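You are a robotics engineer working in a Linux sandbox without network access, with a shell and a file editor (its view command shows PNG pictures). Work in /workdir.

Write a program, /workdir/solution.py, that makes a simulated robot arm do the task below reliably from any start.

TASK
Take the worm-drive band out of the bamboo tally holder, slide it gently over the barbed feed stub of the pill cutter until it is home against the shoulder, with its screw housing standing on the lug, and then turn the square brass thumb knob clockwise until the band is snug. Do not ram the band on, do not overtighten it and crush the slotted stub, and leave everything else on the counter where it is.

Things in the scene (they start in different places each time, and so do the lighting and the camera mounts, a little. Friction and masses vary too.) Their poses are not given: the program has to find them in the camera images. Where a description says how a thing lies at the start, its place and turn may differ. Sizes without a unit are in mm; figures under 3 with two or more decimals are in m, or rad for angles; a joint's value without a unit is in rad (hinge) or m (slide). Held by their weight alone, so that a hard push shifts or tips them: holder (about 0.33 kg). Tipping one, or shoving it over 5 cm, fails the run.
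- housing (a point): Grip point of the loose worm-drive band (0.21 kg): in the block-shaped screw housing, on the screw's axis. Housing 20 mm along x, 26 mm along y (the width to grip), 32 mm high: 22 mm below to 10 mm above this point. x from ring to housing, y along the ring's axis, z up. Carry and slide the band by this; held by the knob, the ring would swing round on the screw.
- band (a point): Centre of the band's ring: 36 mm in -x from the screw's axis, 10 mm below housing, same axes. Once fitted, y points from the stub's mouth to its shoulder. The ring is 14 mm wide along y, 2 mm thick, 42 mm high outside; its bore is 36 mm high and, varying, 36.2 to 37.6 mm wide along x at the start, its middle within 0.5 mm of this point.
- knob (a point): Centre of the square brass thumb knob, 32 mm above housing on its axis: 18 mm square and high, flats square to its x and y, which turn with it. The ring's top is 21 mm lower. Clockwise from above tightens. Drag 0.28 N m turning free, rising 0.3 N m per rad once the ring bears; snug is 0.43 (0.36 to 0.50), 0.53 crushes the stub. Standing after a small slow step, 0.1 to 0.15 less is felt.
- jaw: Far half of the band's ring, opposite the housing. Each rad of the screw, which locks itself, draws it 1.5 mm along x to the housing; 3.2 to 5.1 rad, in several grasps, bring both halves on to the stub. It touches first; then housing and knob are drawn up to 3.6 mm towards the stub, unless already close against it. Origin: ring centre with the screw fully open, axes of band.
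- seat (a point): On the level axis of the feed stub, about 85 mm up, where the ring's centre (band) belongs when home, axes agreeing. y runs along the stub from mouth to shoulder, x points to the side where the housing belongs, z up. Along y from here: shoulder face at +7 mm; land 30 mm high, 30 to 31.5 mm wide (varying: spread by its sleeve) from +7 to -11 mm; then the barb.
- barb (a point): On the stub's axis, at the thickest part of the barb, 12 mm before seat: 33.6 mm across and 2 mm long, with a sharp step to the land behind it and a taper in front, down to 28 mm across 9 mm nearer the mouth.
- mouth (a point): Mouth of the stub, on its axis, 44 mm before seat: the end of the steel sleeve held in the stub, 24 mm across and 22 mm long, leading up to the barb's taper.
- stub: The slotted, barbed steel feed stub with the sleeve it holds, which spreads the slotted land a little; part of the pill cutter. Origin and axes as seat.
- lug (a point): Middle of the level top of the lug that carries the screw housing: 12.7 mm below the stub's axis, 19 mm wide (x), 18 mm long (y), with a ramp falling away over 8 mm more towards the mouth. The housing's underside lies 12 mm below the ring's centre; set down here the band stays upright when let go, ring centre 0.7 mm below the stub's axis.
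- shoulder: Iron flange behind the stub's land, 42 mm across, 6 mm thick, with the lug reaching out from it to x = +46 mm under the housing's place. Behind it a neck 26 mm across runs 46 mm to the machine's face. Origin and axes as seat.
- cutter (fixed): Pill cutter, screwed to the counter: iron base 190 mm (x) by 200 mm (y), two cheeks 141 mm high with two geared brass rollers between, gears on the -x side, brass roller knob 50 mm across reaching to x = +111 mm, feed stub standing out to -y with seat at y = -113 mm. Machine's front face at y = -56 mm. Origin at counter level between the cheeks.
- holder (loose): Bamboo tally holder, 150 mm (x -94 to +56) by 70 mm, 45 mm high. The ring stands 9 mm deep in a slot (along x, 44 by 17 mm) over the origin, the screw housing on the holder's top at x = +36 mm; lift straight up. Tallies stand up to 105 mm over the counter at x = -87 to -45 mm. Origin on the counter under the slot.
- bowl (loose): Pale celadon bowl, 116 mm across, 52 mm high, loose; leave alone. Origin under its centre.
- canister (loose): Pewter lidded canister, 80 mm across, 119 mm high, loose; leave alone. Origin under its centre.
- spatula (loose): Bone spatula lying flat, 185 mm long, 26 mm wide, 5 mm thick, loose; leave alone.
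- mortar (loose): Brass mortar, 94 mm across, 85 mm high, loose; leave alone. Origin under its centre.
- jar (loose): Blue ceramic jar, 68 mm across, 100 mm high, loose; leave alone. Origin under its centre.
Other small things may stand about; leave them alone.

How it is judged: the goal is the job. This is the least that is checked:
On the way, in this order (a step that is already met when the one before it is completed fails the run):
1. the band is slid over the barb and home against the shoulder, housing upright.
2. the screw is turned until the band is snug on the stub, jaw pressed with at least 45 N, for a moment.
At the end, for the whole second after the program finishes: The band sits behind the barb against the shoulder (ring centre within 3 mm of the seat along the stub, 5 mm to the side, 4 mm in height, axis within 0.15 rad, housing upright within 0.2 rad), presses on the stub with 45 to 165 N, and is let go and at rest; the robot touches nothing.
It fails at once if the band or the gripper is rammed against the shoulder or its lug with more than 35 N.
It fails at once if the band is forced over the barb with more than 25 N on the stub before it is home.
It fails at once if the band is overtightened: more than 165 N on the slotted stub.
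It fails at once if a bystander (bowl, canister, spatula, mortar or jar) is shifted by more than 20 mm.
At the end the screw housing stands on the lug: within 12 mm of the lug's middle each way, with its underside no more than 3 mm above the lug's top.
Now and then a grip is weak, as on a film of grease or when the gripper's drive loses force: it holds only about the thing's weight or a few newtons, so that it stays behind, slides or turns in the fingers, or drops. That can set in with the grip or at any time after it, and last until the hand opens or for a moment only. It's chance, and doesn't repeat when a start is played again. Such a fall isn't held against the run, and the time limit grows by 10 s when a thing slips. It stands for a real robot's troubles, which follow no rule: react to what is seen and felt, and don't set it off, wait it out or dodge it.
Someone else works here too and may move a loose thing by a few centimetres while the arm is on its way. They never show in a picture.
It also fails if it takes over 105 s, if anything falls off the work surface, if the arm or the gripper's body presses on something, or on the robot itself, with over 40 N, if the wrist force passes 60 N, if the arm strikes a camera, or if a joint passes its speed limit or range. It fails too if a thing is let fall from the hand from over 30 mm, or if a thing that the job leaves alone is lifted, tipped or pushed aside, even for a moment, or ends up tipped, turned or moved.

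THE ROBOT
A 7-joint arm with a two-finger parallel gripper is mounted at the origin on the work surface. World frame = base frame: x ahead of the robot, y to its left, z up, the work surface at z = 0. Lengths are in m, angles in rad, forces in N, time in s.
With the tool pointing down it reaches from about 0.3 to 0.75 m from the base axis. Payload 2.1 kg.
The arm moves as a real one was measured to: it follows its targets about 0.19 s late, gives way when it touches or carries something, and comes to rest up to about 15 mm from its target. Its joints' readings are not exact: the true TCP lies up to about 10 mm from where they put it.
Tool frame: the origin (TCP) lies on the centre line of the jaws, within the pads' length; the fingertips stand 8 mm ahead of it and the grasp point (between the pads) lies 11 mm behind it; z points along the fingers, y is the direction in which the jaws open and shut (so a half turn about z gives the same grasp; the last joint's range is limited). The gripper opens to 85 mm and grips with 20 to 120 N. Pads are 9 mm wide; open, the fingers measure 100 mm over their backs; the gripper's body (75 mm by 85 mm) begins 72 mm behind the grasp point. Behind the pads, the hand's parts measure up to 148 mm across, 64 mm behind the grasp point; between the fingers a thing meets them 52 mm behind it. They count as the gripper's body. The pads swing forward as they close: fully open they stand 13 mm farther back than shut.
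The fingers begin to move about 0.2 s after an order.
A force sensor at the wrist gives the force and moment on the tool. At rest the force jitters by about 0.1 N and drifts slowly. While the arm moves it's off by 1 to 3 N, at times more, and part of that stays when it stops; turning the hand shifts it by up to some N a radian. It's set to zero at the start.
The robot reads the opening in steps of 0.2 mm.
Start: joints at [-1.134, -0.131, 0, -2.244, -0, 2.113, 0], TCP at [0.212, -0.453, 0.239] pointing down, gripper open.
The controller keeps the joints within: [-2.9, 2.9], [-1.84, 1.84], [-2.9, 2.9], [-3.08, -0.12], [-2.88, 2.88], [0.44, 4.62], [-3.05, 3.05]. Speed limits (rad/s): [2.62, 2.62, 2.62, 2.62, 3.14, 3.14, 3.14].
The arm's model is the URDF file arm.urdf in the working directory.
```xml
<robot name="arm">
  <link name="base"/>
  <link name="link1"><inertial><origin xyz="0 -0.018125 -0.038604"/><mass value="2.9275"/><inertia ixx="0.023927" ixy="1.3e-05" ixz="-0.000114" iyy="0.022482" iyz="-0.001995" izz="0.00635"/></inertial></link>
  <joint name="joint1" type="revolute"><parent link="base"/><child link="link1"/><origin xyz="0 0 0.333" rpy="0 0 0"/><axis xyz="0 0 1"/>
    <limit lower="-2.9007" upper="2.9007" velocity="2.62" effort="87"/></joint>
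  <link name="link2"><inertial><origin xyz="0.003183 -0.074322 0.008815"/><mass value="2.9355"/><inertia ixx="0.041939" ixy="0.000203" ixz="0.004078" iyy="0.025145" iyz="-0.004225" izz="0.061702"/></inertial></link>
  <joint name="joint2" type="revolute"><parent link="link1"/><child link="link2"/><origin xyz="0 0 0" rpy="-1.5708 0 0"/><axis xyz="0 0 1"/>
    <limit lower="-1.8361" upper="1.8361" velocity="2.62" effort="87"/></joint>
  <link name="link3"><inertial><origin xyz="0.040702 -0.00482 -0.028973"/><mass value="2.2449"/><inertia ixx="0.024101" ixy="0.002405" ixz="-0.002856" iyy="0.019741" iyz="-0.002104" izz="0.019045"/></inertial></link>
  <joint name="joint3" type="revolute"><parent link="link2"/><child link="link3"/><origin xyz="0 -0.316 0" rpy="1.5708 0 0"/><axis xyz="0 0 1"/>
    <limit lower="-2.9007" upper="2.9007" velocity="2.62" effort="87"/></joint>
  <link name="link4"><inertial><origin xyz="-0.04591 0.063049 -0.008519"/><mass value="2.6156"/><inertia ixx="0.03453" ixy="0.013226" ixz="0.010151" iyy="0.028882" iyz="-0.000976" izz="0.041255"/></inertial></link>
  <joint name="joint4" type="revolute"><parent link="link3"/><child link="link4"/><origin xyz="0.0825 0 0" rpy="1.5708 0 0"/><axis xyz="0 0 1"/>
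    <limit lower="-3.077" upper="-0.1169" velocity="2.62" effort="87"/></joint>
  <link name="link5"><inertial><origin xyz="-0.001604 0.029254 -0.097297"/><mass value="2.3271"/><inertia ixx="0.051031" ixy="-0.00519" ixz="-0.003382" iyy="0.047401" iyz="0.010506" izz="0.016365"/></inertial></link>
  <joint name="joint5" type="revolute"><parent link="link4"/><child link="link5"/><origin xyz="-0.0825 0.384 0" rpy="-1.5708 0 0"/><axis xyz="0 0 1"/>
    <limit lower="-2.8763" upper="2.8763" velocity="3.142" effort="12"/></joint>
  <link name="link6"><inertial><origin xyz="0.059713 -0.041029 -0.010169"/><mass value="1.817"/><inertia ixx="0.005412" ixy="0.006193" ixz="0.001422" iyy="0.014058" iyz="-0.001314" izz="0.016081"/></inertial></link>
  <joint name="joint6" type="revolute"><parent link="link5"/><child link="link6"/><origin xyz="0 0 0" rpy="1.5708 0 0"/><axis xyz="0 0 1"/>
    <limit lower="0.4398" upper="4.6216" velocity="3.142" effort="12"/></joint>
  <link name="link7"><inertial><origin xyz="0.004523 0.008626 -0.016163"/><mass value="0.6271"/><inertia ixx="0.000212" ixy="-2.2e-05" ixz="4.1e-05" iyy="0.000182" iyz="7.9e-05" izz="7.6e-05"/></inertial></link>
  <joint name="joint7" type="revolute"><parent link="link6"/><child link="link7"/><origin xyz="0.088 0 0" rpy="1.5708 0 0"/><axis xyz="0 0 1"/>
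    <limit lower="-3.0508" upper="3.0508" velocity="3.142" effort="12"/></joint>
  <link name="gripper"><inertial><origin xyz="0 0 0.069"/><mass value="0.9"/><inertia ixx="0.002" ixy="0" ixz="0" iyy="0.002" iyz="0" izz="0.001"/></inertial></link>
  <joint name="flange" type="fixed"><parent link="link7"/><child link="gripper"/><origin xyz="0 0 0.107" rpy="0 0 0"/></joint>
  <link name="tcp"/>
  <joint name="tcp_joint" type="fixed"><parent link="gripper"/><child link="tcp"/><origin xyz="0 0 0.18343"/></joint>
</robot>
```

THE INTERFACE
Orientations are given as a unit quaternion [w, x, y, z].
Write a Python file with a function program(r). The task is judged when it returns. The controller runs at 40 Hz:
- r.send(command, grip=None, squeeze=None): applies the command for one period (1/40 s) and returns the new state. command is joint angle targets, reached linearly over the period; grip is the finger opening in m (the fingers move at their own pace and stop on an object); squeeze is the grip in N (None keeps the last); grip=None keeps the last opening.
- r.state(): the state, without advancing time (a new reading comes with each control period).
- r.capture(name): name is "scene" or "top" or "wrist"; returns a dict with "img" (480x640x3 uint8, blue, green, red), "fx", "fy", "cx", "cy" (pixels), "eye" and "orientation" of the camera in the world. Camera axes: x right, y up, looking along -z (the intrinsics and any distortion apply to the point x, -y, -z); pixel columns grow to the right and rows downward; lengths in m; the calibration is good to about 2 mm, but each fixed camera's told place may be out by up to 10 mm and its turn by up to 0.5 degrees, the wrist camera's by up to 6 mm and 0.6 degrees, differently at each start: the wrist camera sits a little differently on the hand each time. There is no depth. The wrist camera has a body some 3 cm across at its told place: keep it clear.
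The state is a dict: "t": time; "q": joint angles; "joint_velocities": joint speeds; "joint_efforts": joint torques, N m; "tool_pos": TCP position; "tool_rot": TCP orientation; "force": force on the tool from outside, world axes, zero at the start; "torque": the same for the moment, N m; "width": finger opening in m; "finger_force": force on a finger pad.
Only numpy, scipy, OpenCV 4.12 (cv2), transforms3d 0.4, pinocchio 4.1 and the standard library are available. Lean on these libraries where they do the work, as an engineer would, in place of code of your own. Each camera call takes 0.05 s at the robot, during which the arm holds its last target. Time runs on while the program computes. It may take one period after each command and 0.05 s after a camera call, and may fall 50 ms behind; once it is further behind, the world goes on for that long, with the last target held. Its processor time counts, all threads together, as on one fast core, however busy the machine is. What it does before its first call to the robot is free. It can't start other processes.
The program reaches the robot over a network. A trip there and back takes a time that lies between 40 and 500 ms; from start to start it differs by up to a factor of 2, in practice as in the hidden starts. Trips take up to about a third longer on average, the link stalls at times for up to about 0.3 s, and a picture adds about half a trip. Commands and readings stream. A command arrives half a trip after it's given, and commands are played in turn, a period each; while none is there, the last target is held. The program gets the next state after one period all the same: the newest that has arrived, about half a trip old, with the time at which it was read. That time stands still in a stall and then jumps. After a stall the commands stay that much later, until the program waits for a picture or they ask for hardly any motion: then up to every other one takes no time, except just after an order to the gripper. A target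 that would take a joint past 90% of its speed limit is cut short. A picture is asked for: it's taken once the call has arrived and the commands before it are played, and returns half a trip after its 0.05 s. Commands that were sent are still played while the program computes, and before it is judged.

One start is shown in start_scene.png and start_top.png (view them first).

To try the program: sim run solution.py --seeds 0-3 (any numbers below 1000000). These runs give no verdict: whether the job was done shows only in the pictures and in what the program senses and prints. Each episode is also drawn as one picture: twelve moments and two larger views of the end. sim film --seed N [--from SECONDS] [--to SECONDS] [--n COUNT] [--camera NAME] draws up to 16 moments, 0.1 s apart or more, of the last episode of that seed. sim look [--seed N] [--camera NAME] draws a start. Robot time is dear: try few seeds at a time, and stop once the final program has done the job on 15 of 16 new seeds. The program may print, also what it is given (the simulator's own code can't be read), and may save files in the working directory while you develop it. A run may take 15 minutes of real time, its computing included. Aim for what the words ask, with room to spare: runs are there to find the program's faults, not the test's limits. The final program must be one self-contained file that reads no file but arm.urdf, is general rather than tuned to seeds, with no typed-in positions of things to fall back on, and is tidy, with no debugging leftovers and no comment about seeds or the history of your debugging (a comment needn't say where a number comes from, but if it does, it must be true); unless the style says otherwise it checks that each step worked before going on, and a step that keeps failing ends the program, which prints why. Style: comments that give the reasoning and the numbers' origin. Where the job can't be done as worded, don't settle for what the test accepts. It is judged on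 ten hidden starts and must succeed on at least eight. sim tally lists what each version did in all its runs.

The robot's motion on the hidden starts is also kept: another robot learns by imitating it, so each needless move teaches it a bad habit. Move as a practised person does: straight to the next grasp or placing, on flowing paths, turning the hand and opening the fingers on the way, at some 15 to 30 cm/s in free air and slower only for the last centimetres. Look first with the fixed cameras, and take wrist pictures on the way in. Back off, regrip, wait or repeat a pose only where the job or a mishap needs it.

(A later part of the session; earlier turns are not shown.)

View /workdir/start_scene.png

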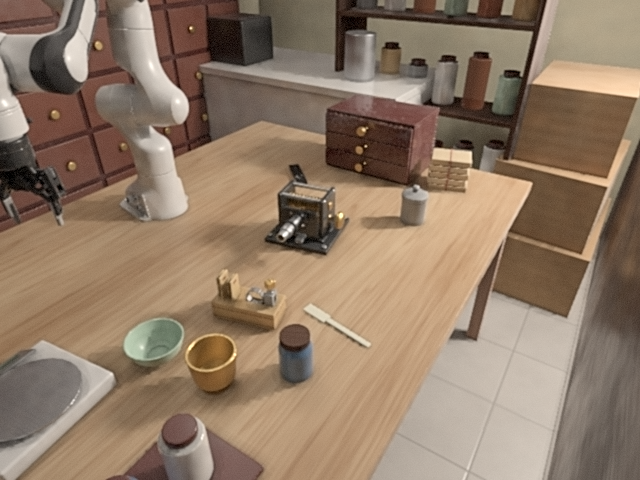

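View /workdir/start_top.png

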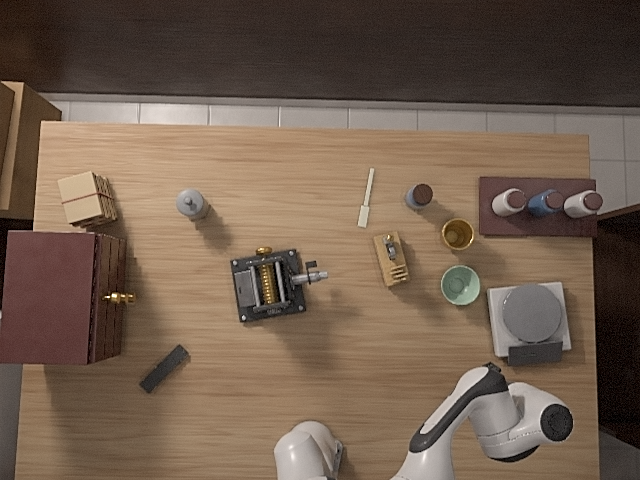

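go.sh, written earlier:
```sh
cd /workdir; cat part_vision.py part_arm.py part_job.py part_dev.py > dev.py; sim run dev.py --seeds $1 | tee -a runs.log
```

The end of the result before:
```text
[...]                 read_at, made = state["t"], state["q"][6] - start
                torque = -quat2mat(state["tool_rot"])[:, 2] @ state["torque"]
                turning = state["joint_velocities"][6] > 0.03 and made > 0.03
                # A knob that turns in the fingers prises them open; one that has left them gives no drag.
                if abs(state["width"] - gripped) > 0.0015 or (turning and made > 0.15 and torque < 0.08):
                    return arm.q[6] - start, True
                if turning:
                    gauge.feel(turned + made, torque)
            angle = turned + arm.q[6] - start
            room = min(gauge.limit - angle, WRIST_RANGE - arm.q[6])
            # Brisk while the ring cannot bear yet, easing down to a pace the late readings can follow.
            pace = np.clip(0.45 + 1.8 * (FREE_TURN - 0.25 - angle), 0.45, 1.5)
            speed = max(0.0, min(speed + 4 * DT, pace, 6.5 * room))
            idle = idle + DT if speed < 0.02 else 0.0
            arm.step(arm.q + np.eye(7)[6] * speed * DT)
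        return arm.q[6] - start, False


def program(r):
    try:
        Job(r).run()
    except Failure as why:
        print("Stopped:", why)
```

```bash
cd /workdir && sh go.sh 4 | grep -v "look err"; sh go.sh 6 | grep -v "look err"
```

```text
seed 4: ran (28.77 s, 1.26 s of it while the program computed)
  peaks (forces smoothed over 0.04 s; joint_speed as a share of its limit): {'wrist_N': 14.62, 'joint_speed': 0.6}
  printed:
    0.0 survey 0.6714 0.7925 0.8415 <450.0 -203.0 0.0|0.000 0.000 -0.040> <510.6 185.3 85.0|0.000 0.000 -0.200>
    3.1 holder 0.7173 <460.1 -216.4 2.7|-0.001 0.001 -0.054> band 0.6227 <-0.9 -0.0 56.9|-0.025 0.012 0.027>
    4.5 holder 0.7401 <460.2 -214.7 1.8|-0.002 0.001 -0.051> band 0.5475 <-0.1 0.0 56.6|-0.023 -0.001 0.024>
    6.8 gripped 0.02195 [0.75 0.25 1.13] 100.7
    9.0 held 0.6413 <-36.1 -0.5 6.6|3.128 0.007 0.017>
    9.0 seat 0.5499 <521.8 174.9 83.9|0.006 -0.018 -0.209>
    9.0 rel <-11.1 -67.0 46.2|-0.021 0.011 -0.010>
    10.3 held 0.657 <-36.2 -0.3 6.5|3.126 0.006 0.017>
    10.3 seat 0.452 <520.5 176.2 84.7|0.002 0.001 -0.206>
    10.3 rel <0.2 -63.6 1.5|-0.008 0.000 -0.003>
    13.7 home True [-0.62 -3.05 1.32] <-0.3 0.1 1.3|-0.002 -0.000 0.000>
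    15.1 seat 0.6169 <521.2 175.2 86.1|-0.007 -0.004 -0.208>
    15.1 fitted 0.7202 <-1.1 -0.5 -0.9|-0.014 0.004 0.019> 2.634
    18.0 knob 0.01363 [0.84 0.22 -3.39] 101.3 -2.325
    26.1 turned 4.755 0.1373 0.5122 2.43
    26.9 seat 0.6911 <520.2 173.7 85.3|0.005 0.004 -0.211>
    26.9 fitted 0.5512 <-3.9 0.3 -0.8|-0.015 0.009 -0.029> 1.029
    Done: snug after 4.8 rad, 0.14 N m above the free drag, 0.0 mm from the shoulder
    d/run_223032983.pkl
seed 4 drawn, picture: /workdir/pics/film_15_4.png
1 run
seed 6: ran (29.92 s, 1.23 s of it while the program computed)
  peaks (forces smoothed over 0.04 s; joint_speed as a share of its limit): {'wrist_N': 12.94, 'joint_speed': 0.6}
  printed:
    0.0 survey 0.7068 0.7897 0.8338 <572.0 -107.0 0.0|0.000 -0.000 0.200> <637.5 161.1 85.0|0.000 0.000 -0.040>
    3.9 holder 0.5561 <576.3 -112.5 1.7|0.000 -0.003 0.187> band 0.6748 <-0.1 -0.9 57.0|-0.030 0.010 0.018>
    5.3 holder 0.6183 <576.0 -110.5 1.1|0.001 -0.004 0.189> band 0.6273 <0.1 -0.7 56.8|-0.030 0.010 0.019>
    7.5 gripped 0.0223 [0.45 0.49 1.05] 99.67
    9.1 held 0.6852 <-35.3 -1.2 6.6|3.123 0.005 0.038>
    9.1 seat 0.5172 <644.4 156.2 83.5|-0.004 -0.016 -0.066>
    9.1 rel <-4.0 -69.9 46.2|-0.014 0.010 -0.013>
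    10.4 held 0.6873 <-35.3 -1.2 6.6|3.121 0.005 0.040>
    10.4 seat 0.4397 <643.3 157.3 85.4|0.005 0.001 -0.064>
    10.4 rel <-0.0 -61.8 1.6|-0.010 -0.002 -0.004>
    14.0 home True [0.30 -4.55 0.61] <-0.7 0.6 0.9|-0.002 -0.000 0.001>
    15.6 seat 0.5264 <644.1 156.8 85.8|-0.003 -0.005 -0.067>
    15.6 fitted 0.6903 <-2.0 -0.2 -1.3|-0.024 0.006 0.010> 2.384
    18.3 knob 0.01398 [0.54 -0.03 -5.01] 99.46 -2.149
    27.2 turned 4.668 0.1375 0.5082 2.52
    28.0 seat 0.7255 <642.9 155.7 86.5|-0.001 0.008 -0.068>
    28.0 fitted 0.7591 <-4.1 0.2 -0.7|-0.008 -0.003 -0.025> 0.8761
    Done: snug after 4.7 rad, 0.14 N m above the free drag, 0.0 mm from the shoulder
    d/run_223082122.pkl
seed 6 drawn, picture: /workdir/pics/film_16_6.png
1 run
```

View /workdir/pics/film_16_6.png

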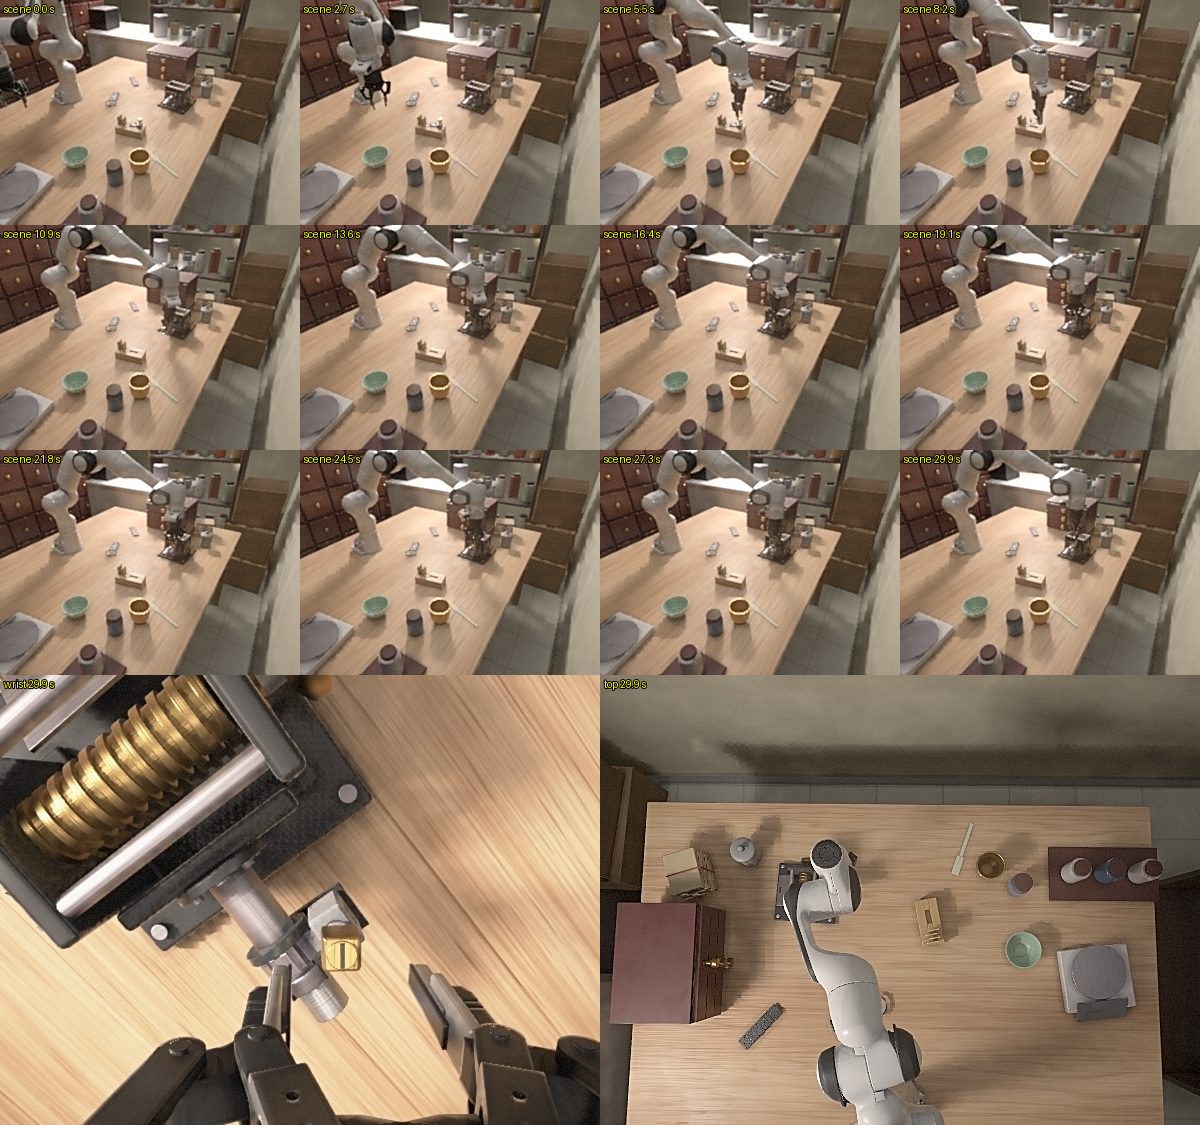

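```bash
cd /workdir && cat > part_emu.py <<'EOF'

# dev only: emulate mishaps by overriding the gripper order for a while
_send = Rec.send
S = dict(grips=0, was=False, n0=None, on=False, done=set(), last=0.085)
def send(s, c, grip=None, squeeze=None):
    n = len(LOG['steps'])
    if grip is not None:
        S['last'] = grip
        if grip == 0: S['grips'] += 1; S['n0'] = None
        if S['on'] and grip > 0: S['on'] = False
    for k, (which, after, dur, w) in enumerate(EMU.get('open', [])):
        if k not in S['done'] and S['grips'] == which and S['n0'] is not None and n >= S['n0'] + after * 40:
            S['done'].add(k); S['on'] = n + dur * 40; grip = w; dbg('EMU open')
    if S['on'] and n >= S['on']:
        S['on'] = False; grip = S['last']; dbg('EMU end')
    st = _send(s, c, grip, squeeze)
    if S['n0'] is None and st['finger_force'] > 90 and S['last'] == 0: S['n0'] = n
    return st
Rec.send = send
if 'shift' in EMU:
    _survey = Job.survey
    def survey(self):
        _survey(self); self.holder = self.holder * pose(EMU['shift'][:2] + [0], EMU['shift'][2])
    Job.survey = survey
EOF
cat > emu.sh <<'EOF'
cd /workdir; (cat part_vision.py part_arm.py part_job.py part_dev.py; echo "EMU = $2"; cat part_emu.py) > emu.py; echo "EMU $2" >> runs.log; sim run emu.py --seeds $1 | tee -a runs.log | grep -v "look err"
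EOF
sh emu.sh 10 "dict(shift=[0.03,-0.03,0.2], open=[(1,0.0,0.9,0.028),(3,1.5,0.8,0.03)])"
```

```text
seed 10: ran (39.13 s, 1.93 s of it while the program computed)
  peaks (forces smoothed over 0.04 s; joint_speed as a share of its limit): {'wrist_N': 15.91, 'joint_speed': 0.61}
  printed:
    0.0 survey 0.6334 0.8146 0.8207 <498.0 -304.0 0.0|0.000 -0.000 0.080> <573.0 61.4 85.0|0.000 0.000 -0.160>
    3.2 holder 0.7365 <495.1 -320.4 2.2|0.004 0.001 0.026> band 0.5997 <-0.8 0.4 57.0|-0.036 0.017 0.018>
    4.7 holder 0.6265 <495.6 -318.1 1.1|-0.002 0.004 0.029> band 0.644 <-0.7 0.3 57.0|-0.026 0.017 0.019>
    7.0 gripped 0.0223 [0.65 0.34 0.86] 101.1
    7.0 EMU open
    7.9 EMU end
    Trying again: the grip has gone weak
    10.2 holder 0.556 <498.3 -321.1 2.3|-0.000 0.002 0.023> band 0.6594 <-0.9 -1.3 56.9|-0.009 -0.010 0.029>
    10.2 holder 0.5768 <498.3 -321.0 2.3|-0.000 0.003 0.024> band 0.694 <-1.5 -1.0 57.0|-0.018 -0.006 0.015>
    11.8 holder 0.6176 <496.6 -318.7 1.3|-0.002 0.000 0.026> band 0.6475 <1.6 -0.9 56.2|-0.016 -0.008 0.018>
    13.9 gripped 0.0223 [0.56 0.52 1.03] 99.89
    16.1 held 0.6889 <-35.4 -1.4 6.9|3.131 -0.004 0.038>
    16.1 seat 0.5657 <576.7 48.3 83.7|-0.004 -0.013 -0.177>
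    16.1 rel <-3.0 -61.7 45.5|-0.006 0.017 -0.023>
    17.4 held 0.6976 <-35.3 -1.5 7.0|3.120 0.000 0.051>
    17.4 seat 0.4864 <576.1 49.9 85.1|0.006 0.003 -0.174>
    17.4 rel <-0.1 -62.8 2.1|-0.019 -0.006 -0.014>
    20.6 home True [-0.30 -4.33 0.43] <0.1 0.5 1.2|-0.003 -0.001 0.001>
    22.0 seat 0.6251 <576.6 49.1 85.6|-0.006 -0.006 -0.177>
    22.0 fitted 0.7275 <-1.5 -0.1 -1.3|-0.015 0.003 0.008> 2.138
    24.3 knob 0.01398 [-0.29 0.32 -3.80] 92.81 -2.053
    25.8 EMU open
    26.9 turned 2.1 0 0.374 0.04744
    Trying again: no firm hold on the knob
    27.6 seat 0.597 <576.6 48.8 85.6|0.005 0.001 -0.180>
    27.6 fitted 0.4739 <1.7 -0.5 -0.8|-0.004 -0.002 0.042> 0.4549
    30.8 knob 0.01381 [-0.53 -1.13 -4.51] 100.2 -1.95
    36.5 turned 4.195 0.1376 0.565 0.563
    37.3 seat 0.7513 <576.1 47.4 85.9|-0.003 0.002 -0.179>
    37.3 fitted 0.4239 <3.5 0.2 -1.0|0.017 -0.003 -0.005> 1.107
    Done: snug after 4.2 rad, 0.14 N m above the free drag, 0.0 mm from the shoulder
    d/run_223162062.pkl
seed 10 drawn, picture: /workdir/pics/film_17_10.png
1 run
```

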